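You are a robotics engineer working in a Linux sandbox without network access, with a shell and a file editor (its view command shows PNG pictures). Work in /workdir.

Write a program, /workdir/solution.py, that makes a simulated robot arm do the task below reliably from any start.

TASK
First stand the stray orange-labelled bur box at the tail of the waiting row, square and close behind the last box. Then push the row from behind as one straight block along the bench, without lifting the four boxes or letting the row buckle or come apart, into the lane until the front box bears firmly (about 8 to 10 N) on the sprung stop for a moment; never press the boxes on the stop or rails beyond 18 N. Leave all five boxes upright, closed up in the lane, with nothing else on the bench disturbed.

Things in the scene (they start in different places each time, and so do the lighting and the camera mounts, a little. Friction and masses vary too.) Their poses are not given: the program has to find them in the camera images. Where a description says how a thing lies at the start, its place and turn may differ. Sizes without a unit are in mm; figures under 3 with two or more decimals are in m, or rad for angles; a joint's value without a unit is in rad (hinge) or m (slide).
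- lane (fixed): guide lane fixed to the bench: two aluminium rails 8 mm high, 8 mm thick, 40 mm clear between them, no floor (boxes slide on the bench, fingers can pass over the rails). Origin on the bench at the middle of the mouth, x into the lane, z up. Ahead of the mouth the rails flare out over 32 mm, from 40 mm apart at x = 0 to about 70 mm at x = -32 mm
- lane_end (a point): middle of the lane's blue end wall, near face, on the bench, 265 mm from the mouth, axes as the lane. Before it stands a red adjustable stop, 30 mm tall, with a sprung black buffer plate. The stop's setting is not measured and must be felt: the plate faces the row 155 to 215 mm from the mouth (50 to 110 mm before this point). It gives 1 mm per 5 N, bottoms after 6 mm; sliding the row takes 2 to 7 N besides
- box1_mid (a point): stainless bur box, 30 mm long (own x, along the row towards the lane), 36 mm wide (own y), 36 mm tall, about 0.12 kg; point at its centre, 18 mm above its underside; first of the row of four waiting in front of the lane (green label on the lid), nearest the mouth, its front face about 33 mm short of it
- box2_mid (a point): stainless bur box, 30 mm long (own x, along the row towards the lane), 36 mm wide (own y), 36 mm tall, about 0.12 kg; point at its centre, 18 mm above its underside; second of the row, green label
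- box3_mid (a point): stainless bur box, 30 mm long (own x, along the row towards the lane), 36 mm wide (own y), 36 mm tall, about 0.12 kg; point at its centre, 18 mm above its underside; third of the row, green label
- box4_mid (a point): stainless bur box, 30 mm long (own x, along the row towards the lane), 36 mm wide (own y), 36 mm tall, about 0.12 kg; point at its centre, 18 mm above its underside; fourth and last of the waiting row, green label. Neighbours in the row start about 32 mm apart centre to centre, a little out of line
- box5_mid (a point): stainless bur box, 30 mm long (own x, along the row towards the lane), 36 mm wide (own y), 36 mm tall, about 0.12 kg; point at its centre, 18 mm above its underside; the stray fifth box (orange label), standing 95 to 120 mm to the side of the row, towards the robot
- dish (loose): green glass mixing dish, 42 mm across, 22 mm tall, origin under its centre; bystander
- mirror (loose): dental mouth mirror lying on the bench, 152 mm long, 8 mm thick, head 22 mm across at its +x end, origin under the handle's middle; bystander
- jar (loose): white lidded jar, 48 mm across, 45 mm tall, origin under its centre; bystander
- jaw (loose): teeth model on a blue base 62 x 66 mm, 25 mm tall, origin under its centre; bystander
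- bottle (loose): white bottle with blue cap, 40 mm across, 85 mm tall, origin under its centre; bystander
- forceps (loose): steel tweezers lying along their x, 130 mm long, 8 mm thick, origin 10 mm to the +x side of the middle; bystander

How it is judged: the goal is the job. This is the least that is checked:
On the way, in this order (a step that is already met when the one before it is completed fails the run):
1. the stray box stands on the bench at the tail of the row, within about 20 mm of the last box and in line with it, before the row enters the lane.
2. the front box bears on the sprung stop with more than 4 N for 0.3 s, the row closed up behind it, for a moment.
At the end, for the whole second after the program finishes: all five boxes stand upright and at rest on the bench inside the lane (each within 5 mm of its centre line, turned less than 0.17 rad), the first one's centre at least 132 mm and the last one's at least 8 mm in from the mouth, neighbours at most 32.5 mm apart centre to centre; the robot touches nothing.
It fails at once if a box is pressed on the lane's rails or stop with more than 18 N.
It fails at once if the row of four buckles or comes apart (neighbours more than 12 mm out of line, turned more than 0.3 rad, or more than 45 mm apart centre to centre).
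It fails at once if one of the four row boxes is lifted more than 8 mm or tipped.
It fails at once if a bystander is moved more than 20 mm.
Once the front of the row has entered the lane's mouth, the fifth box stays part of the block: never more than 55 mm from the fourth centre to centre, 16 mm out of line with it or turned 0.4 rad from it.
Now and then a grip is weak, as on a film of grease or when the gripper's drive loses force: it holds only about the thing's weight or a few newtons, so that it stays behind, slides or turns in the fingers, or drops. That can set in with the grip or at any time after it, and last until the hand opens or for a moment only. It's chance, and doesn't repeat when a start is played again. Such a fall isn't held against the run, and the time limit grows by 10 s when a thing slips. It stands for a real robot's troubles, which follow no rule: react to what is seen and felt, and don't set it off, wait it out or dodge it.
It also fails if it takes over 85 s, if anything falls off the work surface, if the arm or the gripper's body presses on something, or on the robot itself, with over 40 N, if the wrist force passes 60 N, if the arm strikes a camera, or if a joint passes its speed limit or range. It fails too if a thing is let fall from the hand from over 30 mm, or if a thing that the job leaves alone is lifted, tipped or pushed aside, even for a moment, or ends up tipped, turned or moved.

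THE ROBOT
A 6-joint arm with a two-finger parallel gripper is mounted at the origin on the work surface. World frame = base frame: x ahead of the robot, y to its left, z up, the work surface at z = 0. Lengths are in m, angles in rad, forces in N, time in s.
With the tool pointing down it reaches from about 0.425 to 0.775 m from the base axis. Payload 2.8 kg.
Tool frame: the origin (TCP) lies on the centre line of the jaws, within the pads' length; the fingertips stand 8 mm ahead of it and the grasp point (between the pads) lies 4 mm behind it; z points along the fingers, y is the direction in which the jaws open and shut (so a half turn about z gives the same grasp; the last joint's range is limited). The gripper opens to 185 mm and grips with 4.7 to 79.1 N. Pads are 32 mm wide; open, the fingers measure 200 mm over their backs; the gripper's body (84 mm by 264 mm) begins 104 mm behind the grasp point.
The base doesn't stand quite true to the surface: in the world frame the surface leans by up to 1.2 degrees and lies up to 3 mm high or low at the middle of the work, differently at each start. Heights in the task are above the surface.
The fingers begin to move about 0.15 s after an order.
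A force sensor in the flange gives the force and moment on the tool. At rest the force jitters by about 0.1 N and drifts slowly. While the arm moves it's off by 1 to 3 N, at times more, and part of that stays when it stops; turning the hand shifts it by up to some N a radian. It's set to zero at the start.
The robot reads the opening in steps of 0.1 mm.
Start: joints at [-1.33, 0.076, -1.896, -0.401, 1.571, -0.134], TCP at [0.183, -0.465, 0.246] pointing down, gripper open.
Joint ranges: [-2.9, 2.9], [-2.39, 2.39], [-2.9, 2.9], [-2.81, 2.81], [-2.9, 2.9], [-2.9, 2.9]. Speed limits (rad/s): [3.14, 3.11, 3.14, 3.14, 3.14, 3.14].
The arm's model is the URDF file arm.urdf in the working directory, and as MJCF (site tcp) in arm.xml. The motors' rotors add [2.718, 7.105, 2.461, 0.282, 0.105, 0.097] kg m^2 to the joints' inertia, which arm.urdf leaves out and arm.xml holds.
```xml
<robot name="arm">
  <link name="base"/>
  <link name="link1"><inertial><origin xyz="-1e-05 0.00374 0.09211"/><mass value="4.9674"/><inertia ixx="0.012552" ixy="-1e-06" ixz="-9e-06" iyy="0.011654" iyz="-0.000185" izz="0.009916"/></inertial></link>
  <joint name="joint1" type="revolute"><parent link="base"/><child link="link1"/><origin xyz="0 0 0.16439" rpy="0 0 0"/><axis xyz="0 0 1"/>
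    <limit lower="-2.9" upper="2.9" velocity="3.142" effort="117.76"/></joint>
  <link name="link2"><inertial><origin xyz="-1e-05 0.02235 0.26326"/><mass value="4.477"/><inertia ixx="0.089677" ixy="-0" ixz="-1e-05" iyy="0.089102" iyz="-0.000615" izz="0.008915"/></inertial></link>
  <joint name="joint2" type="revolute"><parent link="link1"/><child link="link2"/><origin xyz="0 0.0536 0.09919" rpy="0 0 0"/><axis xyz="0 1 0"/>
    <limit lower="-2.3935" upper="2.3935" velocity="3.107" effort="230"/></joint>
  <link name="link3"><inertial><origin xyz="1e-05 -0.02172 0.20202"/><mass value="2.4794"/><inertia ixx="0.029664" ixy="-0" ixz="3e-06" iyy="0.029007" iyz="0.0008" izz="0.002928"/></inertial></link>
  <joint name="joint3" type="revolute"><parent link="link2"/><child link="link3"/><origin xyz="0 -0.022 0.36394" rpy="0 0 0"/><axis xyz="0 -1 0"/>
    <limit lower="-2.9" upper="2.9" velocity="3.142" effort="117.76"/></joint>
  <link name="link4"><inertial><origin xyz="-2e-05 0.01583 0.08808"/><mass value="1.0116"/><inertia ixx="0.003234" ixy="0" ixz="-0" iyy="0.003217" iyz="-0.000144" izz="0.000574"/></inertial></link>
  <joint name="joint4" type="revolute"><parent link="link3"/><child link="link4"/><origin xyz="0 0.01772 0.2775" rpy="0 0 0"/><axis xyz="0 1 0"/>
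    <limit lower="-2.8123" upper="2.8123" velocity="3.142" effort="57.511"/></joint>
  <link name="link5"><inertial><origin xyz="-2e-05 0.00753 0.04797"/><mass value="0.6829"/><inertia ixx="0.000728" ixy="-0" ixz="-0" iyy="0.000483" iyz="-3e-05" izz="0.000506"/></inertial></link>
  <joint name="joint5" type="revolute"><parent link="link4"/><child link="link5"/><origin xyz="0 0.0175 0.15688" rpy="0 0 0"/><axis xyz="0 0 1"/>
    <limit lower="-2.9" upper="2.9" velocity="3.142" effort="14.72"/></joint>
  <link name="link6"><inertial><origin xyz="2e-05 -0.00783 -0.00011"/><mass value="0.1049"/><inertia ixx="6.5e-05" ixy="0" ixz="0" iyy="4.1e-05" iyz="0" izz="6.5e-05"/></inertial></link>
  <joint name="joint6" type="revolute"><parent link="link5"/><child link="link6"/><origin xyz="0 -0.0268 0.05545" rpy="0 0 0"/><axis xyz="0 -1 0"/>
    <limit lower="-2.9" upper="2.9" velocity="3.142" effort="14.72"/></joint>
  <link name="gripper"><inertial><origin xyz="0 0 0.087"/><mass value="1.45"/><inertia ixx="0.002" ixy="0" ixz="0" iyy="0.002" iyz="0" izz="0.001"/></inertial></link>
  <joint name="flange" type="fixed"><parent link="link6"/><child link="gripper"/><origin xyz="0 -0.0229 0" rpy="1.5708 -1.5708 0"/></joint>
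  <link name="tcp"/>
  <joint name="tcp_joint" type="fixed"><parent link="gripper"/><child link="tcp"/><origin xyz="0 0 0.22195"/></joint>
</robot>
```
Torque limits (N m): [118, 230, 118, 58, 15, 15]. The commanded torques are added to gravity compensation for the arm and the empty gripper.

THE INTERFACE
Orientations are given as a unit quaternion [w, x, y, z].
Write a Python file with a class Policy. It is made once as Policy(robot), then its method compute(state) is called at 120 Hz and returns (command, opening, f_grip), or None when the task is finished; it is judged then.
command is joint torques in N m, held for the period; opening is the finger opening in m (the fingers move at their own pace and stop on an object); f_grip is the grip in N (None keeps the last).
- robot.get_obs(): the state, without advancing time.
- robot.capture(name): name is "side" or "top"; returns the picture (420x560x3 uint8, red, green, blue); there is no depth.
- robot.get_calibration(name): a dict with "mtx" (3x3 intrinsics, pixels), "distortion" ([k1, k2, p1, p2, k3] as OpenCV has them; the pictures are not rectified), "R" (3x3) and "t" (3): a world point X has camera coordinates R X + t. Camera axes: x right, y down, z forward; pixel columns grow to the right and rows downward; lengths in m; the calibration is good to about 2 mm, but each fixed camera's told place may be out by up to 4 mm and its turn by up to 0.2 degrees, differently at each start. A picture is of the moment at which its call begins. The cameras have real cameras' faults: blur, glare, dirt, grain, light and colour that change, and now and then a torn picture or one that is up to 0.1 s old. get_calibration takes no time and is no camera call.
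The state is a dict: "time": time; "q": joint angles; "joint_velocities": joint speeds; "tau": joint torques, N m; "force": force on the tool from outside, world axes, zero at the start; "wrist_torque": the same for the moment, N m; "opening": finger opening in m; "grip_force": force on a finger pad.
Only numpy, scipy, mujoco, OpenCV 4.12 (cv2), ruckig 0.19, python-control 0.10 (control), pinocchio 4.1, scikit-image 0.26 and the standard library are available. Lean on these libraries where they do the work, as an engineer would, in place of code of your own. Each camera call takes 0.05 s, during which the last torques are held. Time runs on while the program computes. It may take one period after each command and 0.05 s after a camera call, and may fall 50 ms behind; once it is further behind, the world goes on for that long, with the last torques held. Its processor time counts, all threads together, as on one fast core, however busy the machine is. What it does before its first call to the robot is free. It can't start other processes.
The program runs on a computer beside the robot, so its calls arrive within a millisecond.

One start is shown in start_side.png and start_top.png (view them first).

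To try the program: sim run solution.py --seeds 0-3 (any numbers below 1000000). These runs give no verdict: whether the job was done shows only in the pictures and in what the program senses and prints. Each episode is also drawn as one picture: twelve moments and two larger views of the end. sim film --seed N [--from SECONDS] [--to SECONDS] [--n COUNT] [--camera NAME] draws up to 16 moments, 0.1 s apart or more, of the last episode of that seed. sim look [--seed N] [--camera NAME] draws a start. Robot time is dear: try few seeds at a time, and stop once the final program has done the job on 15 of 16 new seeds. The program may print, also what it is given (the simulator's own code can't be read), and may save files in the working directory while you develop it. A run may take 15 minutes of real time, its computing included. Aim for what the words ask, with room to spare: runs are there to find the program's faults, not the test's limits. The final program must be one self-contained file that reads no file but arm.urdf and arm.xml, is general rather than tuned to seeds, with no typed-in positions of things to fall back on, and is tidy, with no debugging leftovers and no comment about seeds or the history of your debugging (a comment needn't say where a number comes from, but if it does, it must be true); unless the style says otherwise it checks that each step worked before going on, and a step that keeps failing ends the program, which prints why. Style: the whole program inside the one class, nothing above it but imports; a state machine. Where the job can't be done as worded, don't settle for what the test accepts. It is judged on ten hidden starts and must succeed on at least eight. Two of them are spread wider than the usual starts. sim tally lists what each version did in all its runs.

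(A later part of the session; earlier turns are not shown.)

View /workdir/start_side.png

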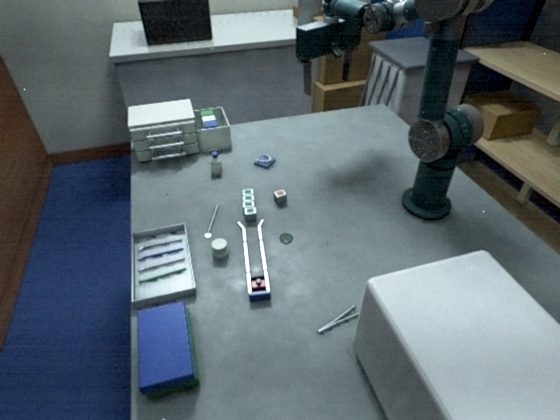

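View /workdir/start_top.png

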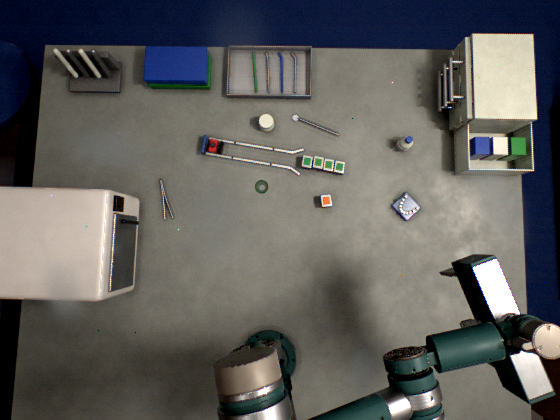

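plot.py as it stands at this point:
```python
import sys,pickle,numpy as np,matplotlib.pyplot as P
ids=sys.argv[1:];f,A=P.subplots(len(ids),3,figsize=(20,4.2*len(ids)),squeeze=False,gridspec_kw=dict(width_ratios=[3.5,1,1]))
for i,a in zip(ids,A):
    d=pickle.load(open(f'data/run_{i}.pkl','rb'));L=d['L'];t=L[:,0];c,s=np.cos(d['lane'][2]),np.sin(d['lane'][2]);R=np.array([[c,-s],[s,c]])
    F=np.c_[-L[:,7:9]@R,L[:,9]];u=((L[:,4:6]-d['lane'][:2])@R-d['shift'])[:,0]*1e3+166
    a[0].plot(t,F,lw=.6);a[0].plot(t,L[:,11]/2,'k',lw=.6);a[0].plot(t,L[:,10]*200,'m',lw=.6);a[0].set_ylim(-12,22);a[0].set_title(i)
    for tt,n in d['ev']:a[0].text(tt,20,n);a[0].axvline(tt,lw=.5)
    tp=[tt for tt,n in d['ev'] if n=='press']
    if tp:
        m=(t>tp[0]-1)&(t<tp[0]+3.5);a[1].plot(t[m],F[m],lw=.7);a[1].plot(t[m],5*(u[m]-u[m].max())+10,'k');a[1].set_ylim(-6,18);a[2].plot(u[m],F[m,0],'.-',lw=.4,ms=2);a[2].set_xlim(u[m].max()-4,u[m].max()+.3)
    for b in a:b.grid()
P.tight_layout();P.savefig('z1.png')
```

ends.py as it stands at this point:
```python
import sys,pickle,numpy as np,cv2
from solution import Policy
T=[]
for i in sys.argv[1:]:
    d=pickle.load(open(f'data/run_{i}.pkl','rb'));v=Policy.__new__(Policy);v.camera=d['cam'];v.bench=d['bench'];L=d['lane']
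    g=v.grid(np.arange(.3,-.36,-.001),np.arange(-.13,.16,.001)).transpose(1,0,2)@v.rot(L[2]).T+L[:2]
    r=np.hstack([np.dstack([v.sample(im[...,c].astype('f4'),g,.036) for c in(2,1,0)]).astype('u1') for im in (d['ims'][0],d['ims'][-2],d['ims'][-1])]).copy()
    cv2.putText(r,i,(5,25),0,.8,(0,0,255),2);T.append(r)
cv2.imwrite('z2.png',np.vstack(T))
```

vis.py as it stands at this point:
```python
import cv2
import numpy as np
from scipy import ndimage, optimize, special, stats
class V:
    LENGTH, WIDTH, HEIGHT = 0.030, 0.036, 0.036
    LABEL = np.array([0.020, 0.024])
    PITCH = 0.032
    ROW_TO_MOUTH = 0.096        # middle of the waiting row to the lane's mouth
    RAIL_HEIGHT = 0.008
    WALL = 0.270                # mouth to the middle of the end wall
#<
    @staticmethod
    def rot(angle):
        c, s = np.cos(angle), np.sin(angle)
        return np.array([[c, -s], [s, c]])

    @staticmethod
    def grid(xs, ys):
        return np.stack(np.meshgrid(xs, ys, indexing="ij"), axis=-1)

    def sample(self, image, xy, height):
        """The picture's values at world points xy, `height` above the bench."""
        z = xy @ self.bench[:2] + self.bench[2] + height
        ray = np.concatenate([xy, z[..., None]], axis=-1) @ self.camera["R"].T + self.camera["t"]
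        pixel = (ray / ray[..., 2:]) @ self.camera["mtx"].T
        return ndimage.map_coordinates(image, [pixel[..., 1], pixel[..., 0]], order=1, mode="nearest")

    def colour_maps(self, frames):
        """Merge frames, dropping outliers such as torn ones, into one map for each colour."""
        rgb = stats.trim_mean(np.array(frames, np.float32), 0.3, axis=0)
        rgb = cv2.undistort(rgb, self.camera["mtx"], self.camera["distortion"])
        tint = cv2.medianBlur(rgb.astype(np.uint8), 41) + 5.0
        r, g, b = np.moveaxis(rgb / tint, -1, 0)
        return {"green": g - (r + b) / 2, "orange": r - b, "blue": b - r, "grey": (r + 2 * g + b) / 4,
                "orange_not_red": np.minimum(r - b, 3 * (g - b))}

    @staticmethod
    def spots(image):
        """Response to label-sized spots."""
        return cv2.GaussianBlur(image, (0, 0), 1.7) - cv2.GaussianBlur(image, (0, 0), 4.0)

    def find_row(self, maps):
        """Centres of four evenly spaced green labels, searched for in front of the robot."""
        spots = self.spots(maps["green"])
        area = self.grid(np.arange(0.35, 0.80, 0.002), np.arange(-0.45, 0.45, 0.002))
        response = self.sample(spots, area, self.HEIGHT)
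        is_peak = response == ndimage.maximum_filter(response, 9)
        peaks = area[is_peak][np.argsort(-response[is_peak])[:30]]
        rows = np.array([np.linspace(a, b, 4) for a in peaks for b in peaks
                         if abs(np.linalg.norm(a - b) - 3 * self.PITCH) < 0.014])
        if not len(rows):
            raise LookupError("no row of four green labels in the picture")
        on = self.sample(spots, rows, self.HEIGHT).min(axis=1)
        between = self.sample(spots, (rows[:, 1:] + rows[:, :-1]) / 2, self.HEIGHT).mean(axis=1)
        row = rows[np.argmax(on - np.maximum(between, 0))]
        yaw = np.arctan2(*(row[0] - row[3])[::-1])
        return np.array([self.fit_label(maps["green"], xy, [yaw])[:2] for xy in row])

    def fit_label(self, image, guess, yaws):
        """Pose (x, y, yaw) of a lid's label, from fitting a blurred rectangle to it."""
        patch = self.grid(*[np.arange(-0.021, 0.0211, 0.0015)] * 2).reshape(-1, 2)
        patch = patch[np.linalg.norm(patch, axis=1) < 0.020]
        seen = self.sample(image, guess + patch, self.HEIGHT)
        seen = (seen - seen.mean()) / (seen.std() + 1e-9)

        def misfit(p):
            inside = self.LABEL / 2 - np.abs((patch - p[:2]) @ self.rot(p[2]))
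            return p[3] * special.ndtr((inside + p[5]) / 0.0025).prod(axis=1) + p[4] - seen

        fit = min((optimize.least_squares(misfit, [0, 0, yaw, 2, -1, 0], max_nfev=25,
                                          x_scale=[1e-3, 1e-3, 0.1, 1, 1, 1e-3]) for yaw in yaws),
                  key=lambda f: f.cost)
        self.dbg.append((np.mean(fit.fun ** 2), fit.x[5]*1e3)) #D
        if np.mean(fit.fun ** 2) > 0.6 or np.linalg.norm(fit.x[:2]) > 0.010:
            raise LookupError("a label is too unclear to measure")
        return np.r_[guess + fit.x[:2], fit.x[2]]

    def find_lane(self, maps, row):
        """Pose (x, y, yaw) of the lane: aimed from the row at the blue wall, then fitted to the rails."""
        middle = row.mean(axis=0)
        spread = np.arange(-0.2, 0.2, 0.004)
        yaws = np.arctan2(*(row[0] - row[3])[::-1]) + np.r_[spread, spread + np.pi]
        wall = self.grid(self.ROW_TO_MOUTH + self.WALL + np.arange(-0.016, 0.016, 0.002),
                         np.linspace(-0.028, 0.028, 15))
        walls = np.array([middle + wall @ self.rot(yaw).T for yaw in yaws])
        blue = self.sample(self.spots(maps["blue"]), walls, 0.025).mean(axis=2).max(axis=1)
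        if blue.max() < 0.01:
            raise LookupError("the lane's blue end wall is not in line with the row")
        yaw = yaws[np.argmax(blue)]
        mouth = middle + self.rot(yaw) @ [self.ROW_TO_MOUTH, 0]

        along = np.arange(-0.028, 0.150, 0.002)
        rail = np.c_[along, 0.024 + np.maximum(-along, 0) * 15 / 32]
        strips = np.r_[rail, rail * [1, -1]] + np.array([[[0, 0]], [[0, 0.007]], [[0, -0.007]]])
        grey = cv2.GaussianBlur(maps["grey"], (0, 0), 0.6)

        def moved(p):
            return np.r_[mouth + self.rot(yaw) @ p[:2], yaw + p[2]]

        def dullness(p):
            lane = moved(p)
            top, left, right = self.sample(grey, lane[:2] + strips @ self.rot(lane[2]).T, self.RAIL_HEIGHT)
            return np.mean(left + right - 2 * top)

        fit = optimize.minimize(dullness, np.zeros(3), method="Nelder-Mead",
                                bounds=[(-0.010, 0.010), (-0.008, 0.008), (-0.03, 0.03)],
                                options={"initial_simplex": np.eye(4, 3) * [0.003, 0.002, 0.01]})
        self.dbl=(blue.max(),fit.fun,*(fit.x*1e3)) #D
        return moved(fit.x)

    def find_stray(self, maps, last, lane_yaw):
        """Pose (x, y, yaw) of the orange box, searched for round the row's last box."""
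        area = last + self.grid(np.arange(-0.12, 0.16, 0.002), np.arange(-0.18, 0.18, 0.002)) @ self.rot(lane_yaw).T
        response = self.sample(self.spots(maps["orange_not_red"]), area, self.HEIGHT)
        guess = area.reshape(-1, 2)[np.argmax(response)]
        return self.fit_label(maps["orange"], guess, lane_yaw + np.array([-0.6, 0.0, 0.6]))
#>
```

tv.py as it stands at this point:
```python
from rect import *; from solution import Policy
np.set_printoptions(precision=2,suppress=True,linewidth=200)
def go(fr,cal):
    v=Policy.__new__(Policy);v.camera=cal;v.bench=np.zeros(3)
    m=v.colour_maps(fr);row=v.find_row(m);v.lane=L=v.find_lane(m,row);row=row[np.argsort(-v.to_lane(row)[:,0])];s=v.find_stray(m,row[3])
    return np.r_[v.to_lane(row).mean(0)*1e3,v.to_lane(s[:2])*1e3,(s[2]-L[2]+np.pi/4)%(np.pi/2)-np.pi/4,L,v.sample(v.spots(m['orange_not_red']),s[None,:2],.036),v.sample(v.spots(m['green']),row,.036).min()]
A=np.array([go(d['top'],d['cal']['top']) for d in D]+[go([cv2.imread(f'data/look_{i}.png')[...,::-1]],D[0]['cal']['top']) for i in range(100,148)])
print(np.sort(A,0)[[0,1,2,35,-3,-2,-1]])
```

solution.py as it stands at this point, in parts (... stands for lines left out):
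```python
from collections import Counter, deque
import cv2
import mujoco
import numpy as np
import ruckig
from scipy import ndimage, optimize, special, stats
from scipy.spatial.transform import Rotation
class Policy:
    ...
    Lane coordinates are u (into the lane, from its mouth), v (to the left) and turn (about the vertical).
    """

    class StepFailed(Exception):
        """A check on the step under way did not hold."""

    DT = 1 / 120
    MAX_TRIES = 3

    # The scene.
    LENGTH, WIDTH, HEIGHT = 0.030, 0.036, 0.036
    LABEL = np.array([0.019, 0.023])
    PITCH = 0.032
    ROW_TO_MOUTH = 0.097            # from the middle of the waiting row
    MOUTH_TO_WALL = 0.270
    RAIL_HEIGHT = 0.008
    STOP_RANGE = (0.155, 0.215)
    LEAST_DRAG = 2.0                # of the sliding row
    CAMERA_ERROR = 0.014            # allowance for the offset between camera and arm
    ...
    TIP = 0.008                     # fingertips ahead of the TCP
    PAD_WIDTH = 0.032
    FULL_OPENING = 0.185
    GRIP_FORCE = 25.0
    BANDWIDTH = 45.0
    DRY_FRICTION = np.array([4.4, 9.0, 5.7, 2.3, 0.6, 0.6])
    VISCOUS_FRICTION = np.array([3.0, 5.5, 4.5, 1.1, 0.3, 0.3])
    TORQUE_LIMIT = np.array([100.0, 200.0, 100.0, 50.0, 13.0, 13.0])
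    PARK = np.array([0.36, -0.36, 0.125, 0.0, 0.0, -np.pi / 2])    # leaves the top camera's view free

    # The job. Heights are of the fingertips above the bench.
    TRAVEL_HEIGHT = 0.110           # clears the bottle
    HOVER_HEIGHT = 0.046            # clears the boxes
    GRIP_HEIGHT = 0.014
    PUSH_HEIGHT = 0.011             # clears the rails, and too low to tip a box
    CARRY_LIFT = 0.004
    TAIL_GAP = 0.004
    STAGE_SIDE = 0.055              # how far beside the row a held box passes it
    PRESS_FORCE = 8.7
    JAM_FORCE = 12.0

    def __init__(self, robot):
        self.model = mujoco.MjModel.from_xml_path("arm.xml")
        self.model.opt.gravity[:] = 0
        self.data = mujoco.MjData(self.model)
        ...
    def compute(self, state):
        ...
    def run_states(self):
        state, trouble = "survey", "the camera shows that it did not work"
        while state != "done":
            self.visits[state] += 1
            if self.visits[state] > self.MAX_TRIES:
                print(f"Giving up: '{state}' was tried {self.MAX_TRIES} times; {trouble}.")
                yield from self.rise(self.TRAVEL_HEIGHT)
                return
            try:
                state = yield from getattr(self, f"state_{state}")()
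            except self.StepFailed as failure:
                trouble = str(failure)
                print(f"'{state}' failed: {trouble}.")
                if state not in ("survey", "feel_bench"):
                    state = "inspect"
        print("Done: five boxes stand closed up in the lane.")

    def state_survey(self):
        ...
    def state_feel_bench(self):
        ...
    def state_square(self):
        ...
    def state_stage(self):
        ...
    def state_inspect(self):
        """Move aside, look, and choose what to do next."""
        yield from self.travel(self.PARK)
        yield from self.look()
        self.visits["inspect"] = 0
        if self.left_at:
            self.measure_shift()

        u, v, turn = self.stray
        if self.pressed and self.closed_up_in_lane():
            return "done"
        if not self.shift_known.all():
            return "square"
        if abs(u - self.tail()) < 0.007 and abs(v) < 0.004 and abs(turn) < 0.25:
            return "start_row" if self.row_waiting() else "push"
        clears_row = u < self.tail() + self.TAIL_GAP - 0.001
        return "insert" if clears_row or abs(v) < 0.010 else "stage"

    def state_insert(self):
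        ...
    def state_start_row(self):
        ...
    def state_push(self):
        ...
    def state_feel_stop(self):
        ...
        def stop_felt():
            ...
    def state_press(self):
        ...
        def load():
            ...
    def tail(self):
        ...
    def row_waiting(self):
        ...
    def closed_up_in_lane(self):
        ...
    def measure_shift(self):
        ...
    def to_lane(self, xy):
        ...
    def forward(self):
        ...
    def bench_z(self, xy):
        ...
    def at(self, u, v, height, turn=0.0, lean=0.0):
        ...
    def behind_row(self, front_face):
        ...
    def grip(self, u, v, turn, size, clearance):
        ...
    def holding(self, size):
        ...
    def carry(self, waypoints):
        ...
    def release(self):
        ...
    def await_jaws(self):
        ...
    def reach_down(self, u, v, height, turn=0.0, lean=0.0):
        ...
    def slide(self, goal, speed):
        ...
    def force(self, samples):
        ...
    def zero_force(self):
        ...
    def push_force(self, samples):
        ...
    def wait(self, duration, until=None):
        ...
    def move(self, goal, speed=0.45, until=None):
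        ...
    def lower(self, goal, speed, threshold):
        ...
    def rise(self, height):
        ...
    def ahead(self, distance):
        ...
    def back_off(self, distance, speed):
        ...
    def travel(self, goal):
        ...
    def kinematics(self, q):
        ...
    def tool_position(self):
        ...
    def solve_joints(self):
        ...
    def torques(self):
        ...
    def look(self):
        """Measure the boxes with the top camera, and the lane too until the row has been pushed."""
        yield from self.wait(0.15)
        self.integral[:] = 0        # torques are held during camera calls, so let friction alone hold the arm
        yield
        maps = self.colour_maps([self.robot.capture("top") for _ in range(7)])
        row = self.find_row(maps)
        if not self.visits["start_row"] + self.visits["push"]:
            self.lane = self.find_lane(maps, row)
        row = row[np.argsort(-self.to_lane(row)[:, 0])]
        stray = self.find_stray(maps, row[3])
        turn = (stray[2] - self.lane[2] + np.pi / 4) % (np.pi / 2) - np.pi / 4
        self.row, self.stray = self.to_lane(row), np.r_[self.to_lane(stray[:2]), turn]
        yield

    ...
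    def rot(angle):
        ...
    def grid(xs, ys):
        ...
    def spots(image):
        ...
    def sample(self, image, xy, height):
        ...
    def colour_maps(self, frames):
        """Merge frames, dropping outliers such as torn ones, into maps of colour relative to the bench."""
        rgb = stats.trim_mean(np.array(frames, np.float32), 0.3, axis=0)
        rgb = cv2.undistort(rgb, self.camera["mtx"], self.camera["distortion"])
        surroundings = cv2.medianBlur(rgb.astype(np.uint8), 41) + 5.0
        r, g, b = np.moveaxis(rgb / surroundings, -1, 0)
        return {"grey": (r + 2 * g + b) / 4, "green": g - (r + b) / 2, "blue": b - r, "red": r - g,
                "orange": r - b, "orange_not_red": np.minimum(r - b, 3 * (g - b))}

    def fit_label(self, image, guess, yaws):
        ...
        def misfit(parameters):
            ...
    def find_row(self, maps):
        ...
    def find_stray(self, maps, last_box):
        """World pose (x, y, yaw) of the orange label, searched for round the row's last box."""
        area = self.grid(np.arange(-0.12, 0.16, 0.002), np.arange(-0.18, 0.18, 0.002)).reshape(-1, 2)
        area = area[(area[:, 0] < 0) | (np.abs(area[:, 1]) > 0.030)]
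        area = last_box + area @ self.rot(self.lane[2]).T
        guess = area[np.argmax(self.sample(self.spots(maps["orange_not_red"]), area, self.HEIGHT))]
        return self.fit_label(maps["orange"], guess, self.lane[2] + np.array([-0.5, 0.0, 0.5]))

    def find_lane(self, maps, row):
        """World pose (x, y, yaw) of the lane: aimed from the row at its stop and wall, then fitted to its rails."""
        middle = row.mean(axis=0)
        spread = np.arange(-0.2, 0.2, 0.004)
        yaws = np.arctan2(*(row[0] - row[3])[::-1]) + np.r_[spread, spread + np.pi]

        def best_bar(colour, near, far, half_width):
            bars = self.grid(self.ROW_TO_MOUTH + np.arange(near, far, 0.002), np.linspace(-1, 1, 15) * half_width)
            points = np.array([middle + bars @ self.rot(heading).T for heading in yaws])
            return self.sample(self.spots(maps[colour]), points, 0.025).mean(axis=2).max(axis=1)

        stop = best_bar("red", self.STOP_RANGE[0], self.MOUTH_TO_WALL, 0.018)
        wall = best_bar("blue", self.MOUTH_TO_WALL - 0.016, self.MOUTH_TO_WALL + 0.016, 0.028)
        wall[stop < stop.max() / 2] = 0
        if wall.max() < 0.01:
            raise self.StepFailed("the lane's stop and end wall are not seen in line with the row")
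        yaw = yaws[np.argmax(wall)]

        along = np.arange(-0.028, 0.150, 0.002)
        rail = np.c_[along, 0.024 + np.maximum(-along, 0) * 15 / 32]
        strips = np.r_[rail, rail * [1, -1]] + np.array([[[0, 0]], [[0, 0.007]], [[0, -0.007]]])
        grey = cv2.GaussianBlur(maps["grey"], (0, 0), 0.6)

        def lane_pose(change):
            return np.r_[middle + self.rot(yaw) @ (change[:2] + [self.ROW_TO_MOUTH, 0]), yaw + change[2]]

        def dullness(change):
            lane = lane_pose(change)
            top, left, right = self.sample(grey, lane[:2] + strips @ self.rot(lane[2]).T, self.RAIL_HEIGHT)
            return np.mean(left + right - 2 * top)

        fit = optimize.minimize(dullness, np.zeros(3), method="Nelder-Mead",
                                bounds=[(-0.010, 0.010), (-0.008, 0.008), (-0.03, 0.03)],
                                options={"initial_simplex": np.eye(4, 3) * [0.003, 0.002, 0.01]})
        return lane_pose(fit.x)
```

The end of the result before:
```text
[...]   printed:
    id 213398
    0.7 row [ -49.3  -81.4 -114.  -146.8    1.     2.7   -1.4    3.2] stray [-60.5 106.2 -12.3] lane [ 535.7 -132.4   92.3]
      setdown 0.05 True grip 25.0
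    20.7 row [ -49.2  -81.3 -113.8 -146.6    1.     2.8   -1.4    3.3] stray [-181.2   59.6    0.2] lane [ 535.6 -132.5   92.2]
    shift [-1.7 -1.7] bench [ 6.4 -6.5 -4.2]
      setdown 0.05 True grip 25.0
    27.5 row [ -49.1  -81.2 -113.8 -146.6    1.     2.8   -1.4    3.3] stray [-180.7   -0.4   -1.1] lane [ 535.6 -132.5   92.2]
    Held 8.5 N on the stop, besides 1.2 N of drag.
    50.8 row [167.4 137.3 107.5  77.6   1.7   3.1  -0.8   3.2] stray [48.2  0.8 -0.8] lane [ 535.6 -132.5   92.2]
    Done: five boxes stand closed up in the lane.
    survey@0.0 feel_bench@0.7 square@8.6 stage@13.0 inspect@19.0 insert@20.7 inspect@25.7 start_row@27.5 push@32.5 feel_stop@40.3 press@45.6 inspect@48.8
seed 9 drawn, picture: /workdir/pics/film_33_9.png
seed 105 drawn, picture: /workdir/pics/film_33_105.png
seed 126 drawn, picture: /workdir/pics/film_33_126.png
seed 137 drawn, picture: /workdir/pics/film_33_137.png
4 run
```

```bash
cd /workdir; cat > ed2.py <<'E'
s=open('solution.py').read()
s=s[:s.index("    def find_lane")]+'''    def find_lane(self, maps, row):
        """World pose (x, y, yaw) of the lane, at whichever end of the row the rails show better."""
        heading = np.arctan2(*(row[0] - row[3])[::-1])
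        fits = [self.fit_lane(maps, row.mean(axis=0), heading + flip) for flip in (0.0, np.pi)]
        contrast, lane = max(fits, key=lambda fit: fit[0])
        if contrast < 0.03:
            raise self.StepFailed("the lane is not seen in line with the row")
        return lane

    def fit_lane(self, maps, middle, heading):
        """Aim from the row's middle at the blue end wall, then fit the rails; returns their contrast and pose."""
        yaws = heading + np.arange(-0.2, 0.2, 0.004)
        wall = self.grid(self.ROW_TO_MOUTH + self.MOUTH_TO_WALL + np.arange(-0.016, 0.016, 0.002),
                         np.linspace(-0.028, 0.028, 15))
        walls = np.array([middle + wall @ self.rot(yaw).T for yaw in yaws])
        yaw = yaws[np.argmax(self.sample(self.spots(maps["blue"]), walls, 0.025).mean(axis=2).max(axis=1))]

        along = np.arange(-0.028, 0.150, 0.002)
        rail = np.c_[along, 0.024 + np.maximum(-along, 0) * 15 / 32]
        strips = np.r_[rail, rail * [1, -1]] + np.array([[[0, 0]], [[0, 0.007]], [[0, -0.007]]])
        grey = cv2.GaussianBlur(maps["grey"], (0, 0), 0.6)

        def lane_pose(change):
            return np.r_[middle + self.rot(yaw) @ (change[:2] + [self.ROW_TO_MOUTH, 0]), yaw + change[2]]

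        def dullness(change):
            lane = lane_pose(change)
            top, left, right = self.sample(grey, lane[:2] + strips @ self.rot(lane[2]).T, self.RAIL_HEIGHT)
            return np.mean(left + right - 2 * top)

        fit = optimize.minimize(dullness, np.zeros(3), method="Nelder-Mead",
                                bounds=[(-0.010, 0.010), (-0.008, 0.008), (-0.03, 0.03)],
                                options={"initial_simplex": np.eye(4, 3) * [0.003, 0.002, 0.01]})
        return -fit.fun, lane_pose(fit.x)
'''
def R(a,b):
    global s
    assert s.count(a)==1,a;s=s.replace(a,b)
R(' "red": r - g,','')
R('''        guess = area[np.argmax(self.sample(self.spots(maps["orange_not_red"]), area, self.HEIGHT))]
        return self.fit_label(maps["orange"], guess,''','''        response = self.sample(self.spots(maps["orange_not_red"]), area, self.HEIGHT)
        if response.max() < 0.06:
            raise self.StepFailed("the orange label is not in sight")
        return self.fit_label(maps["orange"], area[np.argmax(response)],''')
R("PRESS_FORCE = 8.7","PRESS_FORCE = 8.9")
open('solution.py','w').write(s)
E
python ed2.py; sed -i 's/+np.pi\/4)%(np.pi\/2)-np.pi\/4,L,/+np.pi\/4)%(np.pi\/2)-np.pi\/4,L[2]%(2*np.pi),[v.fit_lane(m,row.mean(0),L[2]+f)[0] for f in(0,np.pi)],/' tv.py; python tv.py; I="282494 009131 626393 213398"; python plot.py $I; python ends.py $I
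```

View /workdir/z1.png

View /workdir/z2.png

```text
[[-101.99   -2.51 -140.77   98.94   -0.41    1.4     0.06   -0.      0.18    0.09]
 [-101.62   -1.99 -136.67   98.94   -0.39    1.41    0.13    0.      0.21    0.11]
 [-101.23   -1.93 -136.15   98.95   -0.37    1.41    0.14    0.      0.23    0.11]
 [ -98.02    0.07  -95.71  106.23    0.02    1.56    0.81    0.01    0.54    0.25]
 [ -95.34    1.96  -54.06  114.7     0.36    1.76    1.65    0.06    0.78    0.34]
 [ -95.01    2.19  -53.75  115.17    0.41    1.77    1.68    0.06    0.81    0.35]
 [ -94.4     2.54  -53.74  116.25    0.42    1.77    2.11    0.07    0.85    0.37]]
```

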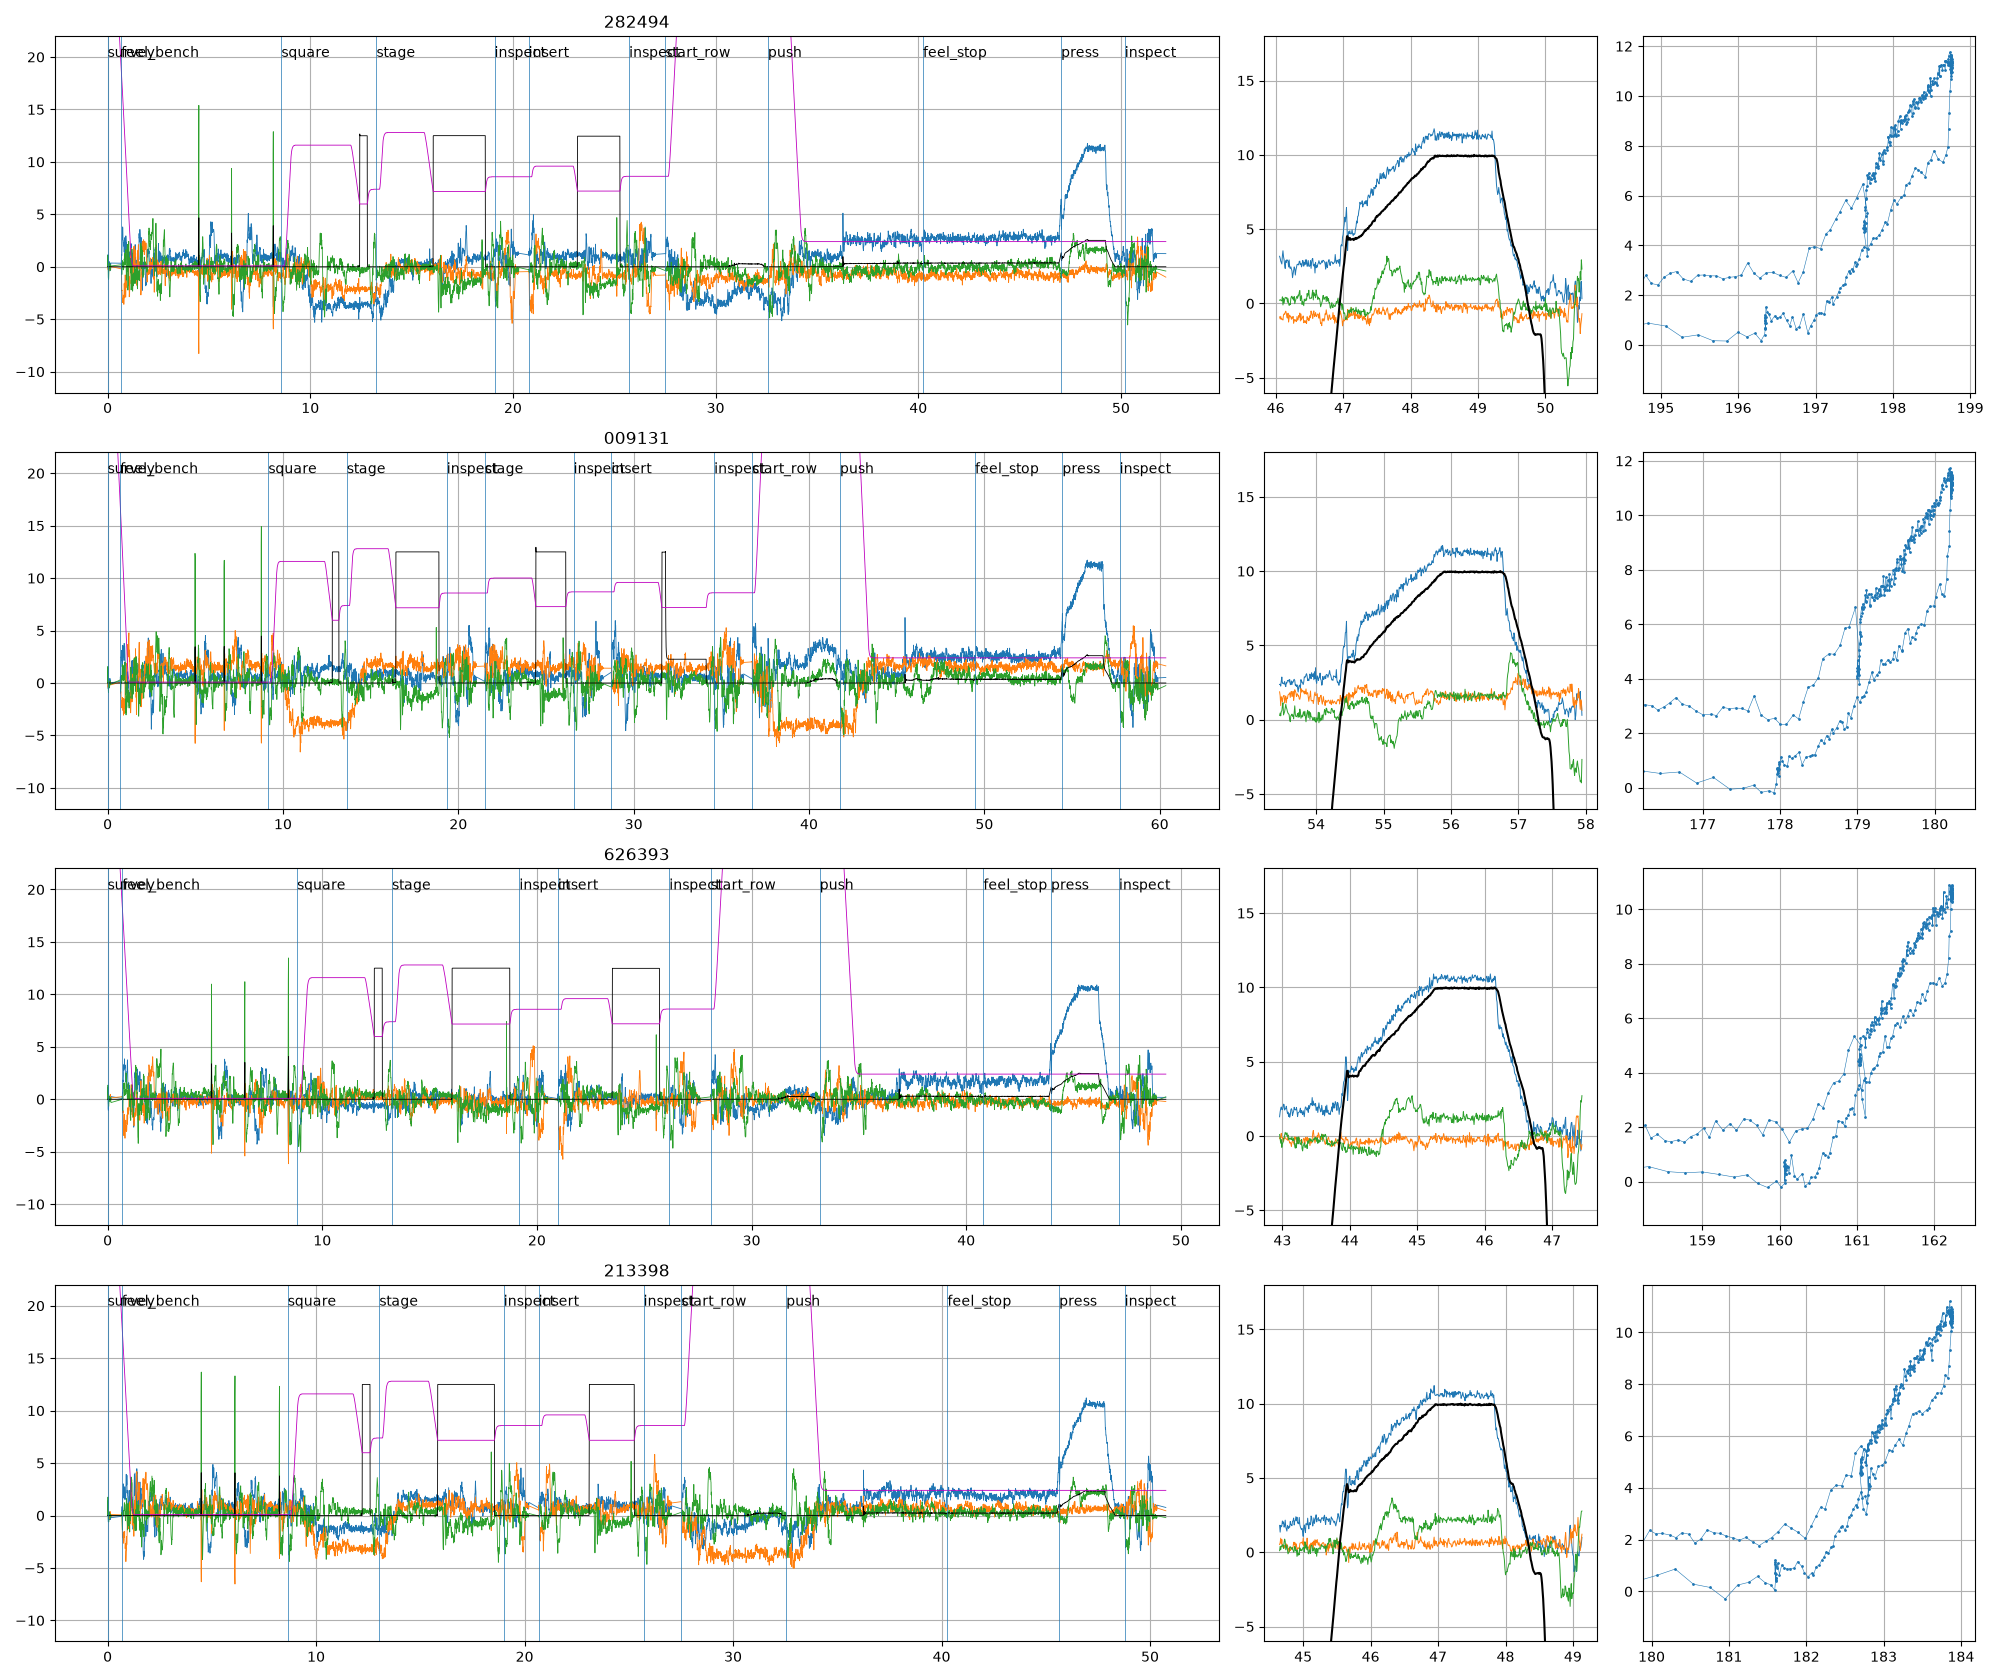

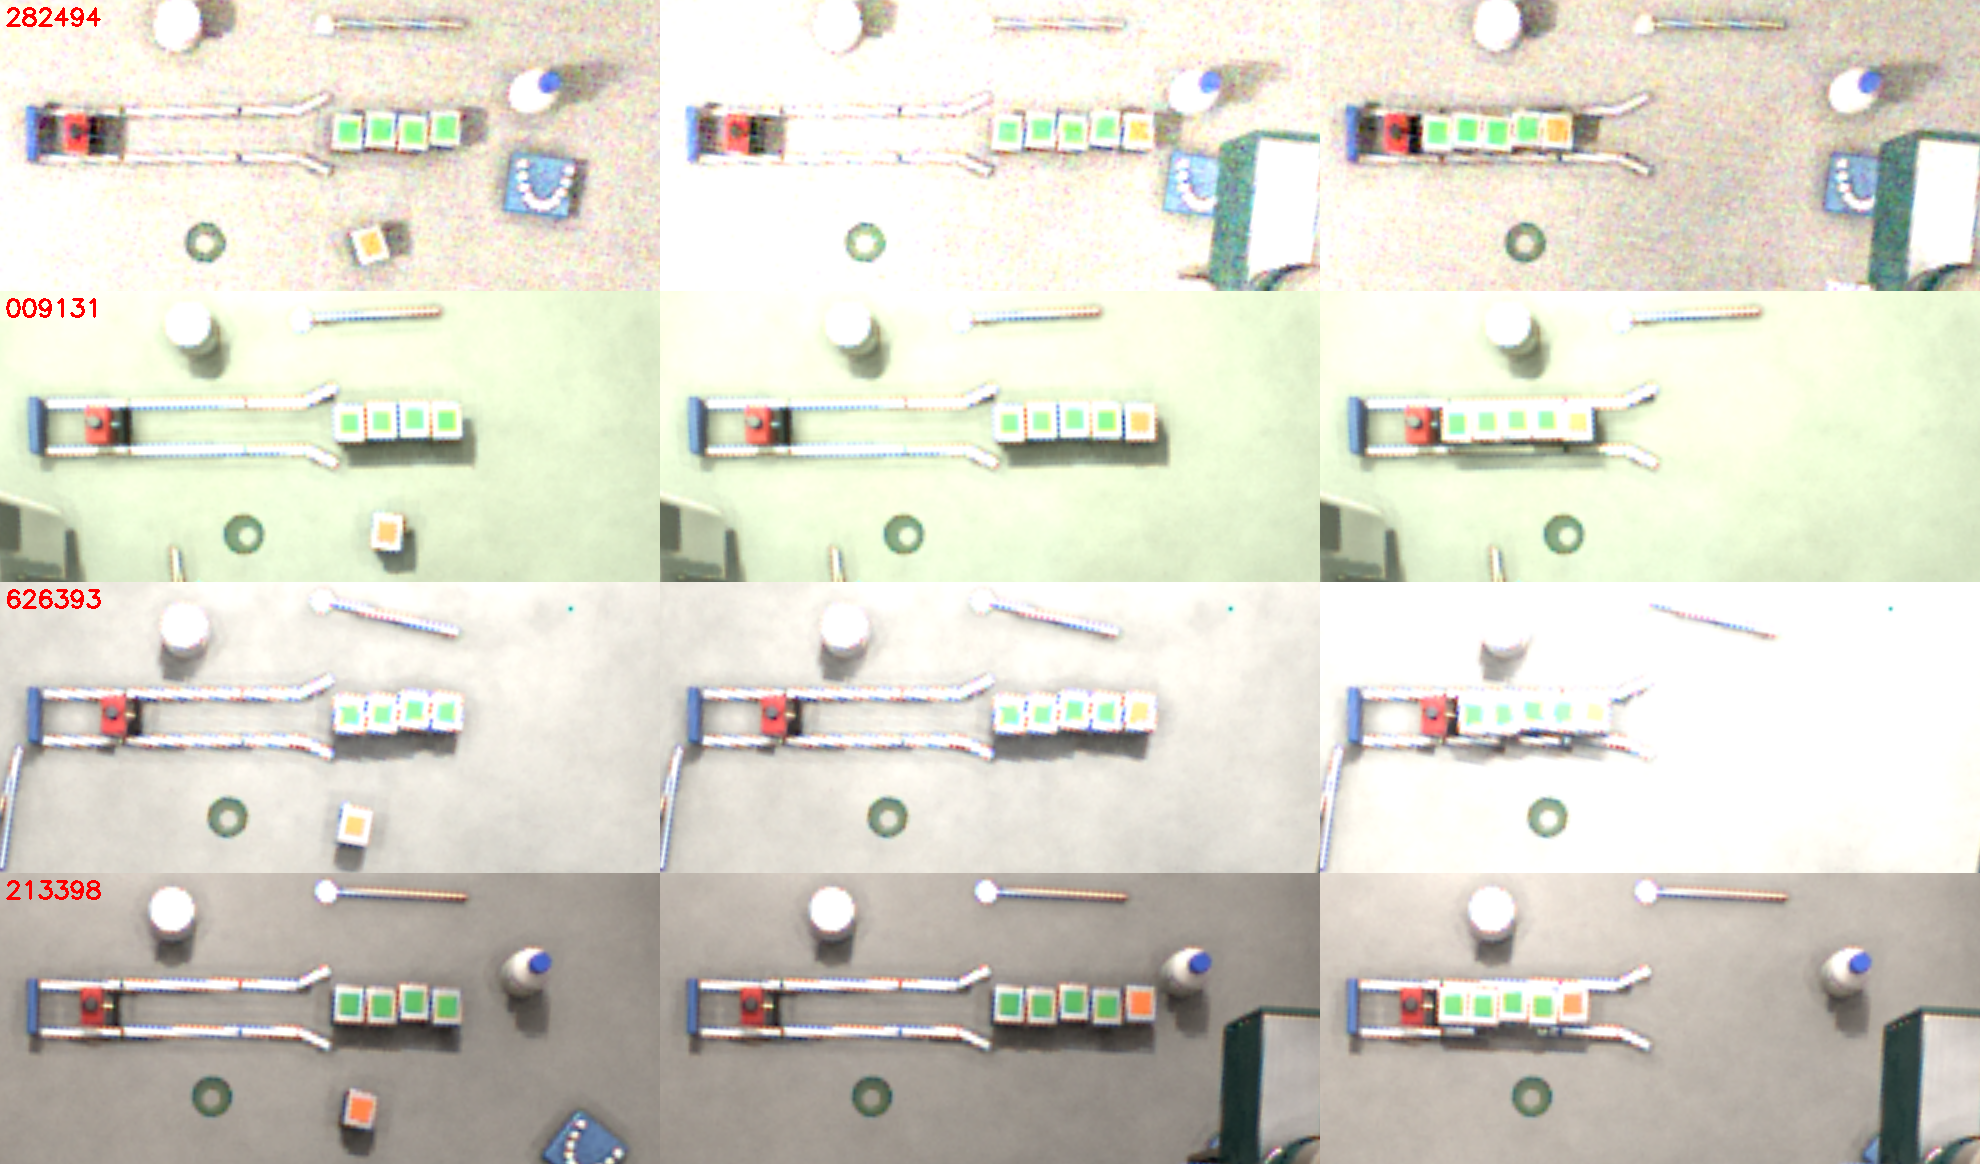

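```bash
cd /workdir; cat > ed3.py <<'E'
s=open('solution.py').read()
def R(a,b):
    global s
    assert s.count(a)==1,a;s=s.replace(a,b)
R("[0.36, -0.36, 0.125","[0.26, -0.43, 0.125")
R("    MAX_TRIES = 3\n","    MAX_TRIES = 3\n    LATEST_SECOND_PUSH = 66.0       # s; a later one would not end within the time allowed\n")
R('''                if state not in ("survey", "feel_bench"):''','''                if state in ("survey", "inspect"):
                    yield from self.wait(1.0)       # the light may improve
                elif state != "feel_bench":''')
R('''            return "done"
''','''            return "done"
        if self.pressed and self.obs["time"] > self.LATEST_SECOND_PUSH:
            raise self.StepFailed("the row does not look closed up in the lane, and time is running out")
''')
R("and the lane too until the row has been pushed.","and the lane too until the camera's shift is known.")
R('''if not self.visits["start_row"] + self.visits["push"]:''','if not self.shift_known.any():')
R('''        fits = [self.fit_lane(maps, row.mean(axis=0), heading + flip) for flip in (0.0, np.pi)]
''','''        headings = [heading, heading + np.pi] if self.lane is None else [self.lane[2]]
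        fits = [self.fit_lane(maps, row.mean(axis=0), heading) for heading in headings]
''')
open('solution.py','w').write(s)
E
python ed3.py
for k in a b; do cat solution.py devtail.py > inj_$k.py; cat >> inj_$k.py <<E
_Q=Policy
class Policy(_Q):
    t0=None;once='$k'=='a'
    def carry(s,w):
        if s.t0 is None:s.t0=s.obs['time']
        return (yield from super().carry(w))
    def closed_up_in_lane(s):
        if s.once:s.once=False;return False
        return super().closed_up_in_lane()
    def compute(s,st):
        o=super().compute(st)
        if o and s.t0 and st['time']-s.t0<{'a':.2,'b':.55}['$k']:return o[0],.0372,o[2]
        return o
E
done; sim run inj_a.py --seeds 3; sim run inj_b.py --seeds 4
```

```text
seed 3: ran (72.82 s, 0.65 s of it while the program computed)
  peaks (forces smoothed over 0.04 s; joint_speed as a share of its limit): {'wrist_N': 10.75, 'joint_speed': 0.55}
  printed:
    id 757902
    0.7 row [ -49.7  -82.6 -114.7 -147.2    0.1   -0.3    1.7    1.3] stray [-53.9 103.4  17.6] lane [602.  -97.6  91.5]
    The box seems to have slid in the jaws.
      setdown 3.94 False grip 24.7
    21.3 row [ -49.6  -82.5 -114.6 -147.2    0.1   -0.2    1.7    1.4] stray [-175.    56.     2.1] lane [602.3 -97.9  91.6]
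    shift [0.  0.9] bench [ 20.1   5.6 -12.2]
    27.7 row [ -49.6  -82.4 -114.6 -147.2    0.2   -0.2    1.7    1.4] stray [-177.8   55.9    2.2] lane [602.3 -97.9  91.6]
    shift [2.8 0.9] bench [ 20.1   5.6 -12.2]
      setdown 0.04 True grip 25.0
    34.7 row [ -49.6  -82.5 -114.6 -147.2    0.2   -0.2    1.7    1.4] stray [-182.8   55.9   -0.4] lane [602.3 -97.9  91.6]
    shift [2.8 0.9] bench [ 20.1   5.6 -12.2]
      setdown 0.01 True grip 25.0
    42.2 row [ -49.6  -82.5 -114.6 -147.2    0.1   -0.2    1.8    1.3] stray [-181.6   -0.     1.5] lane [602.3 -97.9  91.6]
    Held 9.0 N on the stop, besides 1.3 N of drag.
    63.5 row [144.7 114.6  84.4  54.5   0.4  -0.2   2.1   1.7] stray [23.8 -0.4 -1.9] lane [602.3 -97.9  91.6]
    Held 8.9 N on the stop, besides 1.3 N of drag.
    71.5 row [144.7 114.6  84.4  54.4   0.3  -0.2   2.    1.7] stray [24.  -0.5 -1.2] lane [602.3 -97.9  91.6]
    Done: five boxes stand closed up in the lane.
    survey@0.0 feel_bench@0.7 square@9.0 stage@13.7 inspect@19.3 square@21.3 inspect@25.4 stage@27.7 inspect@32.7 insert@34.7 inspect@40.1 start_row@42.2 push@47.3 feel_stop@55.0 press@58.1 inspect@61.2 push@63.5 feel_stop@66.3 press@67.0 inspect@69.3
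seed 3 drawn, picture: /workdir/pics/film_34_3.png
1 run
seed 4: ran (66.88 s, 0.35 s of it while the program computed)
  peaks (forces smoothed over 0.04 s; joint_speed as a share of its limit): {'wrist_N': 10.05, 'joint_speed': 0.57}
  printed:
    id 429299
    0.7 row [ -47.   -79.5 -111.8 -144.2    0.3    1.1    1.4   -3.3] stray [-54.2 107.8  -1.8] lane [588.1 -41.8  81.6]
    The box seems to have slid in the jaws.
      setdown 3.95 False grip 24.7
    20.6 row [ -46.9  -79.1 -111.6 -143.9    0.3    1.2    1.6   -3.2] stray [-169.2   54.7    4.2] lane [587.8 -41.9  81.6]
    shift [ 0.  -3.5] bench [-11.5  -3.8   8.7]
    26.9 row [ -46.9  -79.1 -111.6 -143.9    0.4    1.1    1.6   -3.2] stray [-170.4   54.6    5. ] lane [587.8 -41.9  81.6]
    shift [ 1.2 -3.5] bench [-11.5  -3.8   8.7]
      setdown 0.00 True grip 25.0
    33.5 row [ -46.9  -79.1 -111.6 -143.9    0.3    1.2    1.5   -3.2] stray [-179.9   51.5   -1.7] lane [587.8 -41.9  81.6]
    shift [ 1.2 -3.5] bench [-11.5  -3.8   8.7]
      setdown 0.00 True grip 24.9
    41.0 row [ -46.9  -79.2 -111.5 -144.     0.3    1.1    1.6   -3.1] stray [-178.2    0.6    0.3] lane [587.8 -41.9  81.6]
    Held 9.0 N on the stop, besides 1.5 N of drag.
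    65.6 row [177.3 147.3 117.2  87.4  -0.2   0.5   0.7  -3. ] stray [57.9 -0.7  1.9] lane [587.8 -41.9  81.6]
    Done: five boxes stand closed up in the lane.
    survey@0.0 feel_bench@0.7 square@8.6 stage@13.1 inspect@18.7 square@20.6 inspect@24.7 stage@26.9 inspect@31.7 insert@33.5 inspect@38.9 start_row@41.0 push@45.9 feel_stop@53.5 press@59.9 inspect@63.2
seed 4 drawn, picture: /workdir/pics/film_35_4.png
1 run
```

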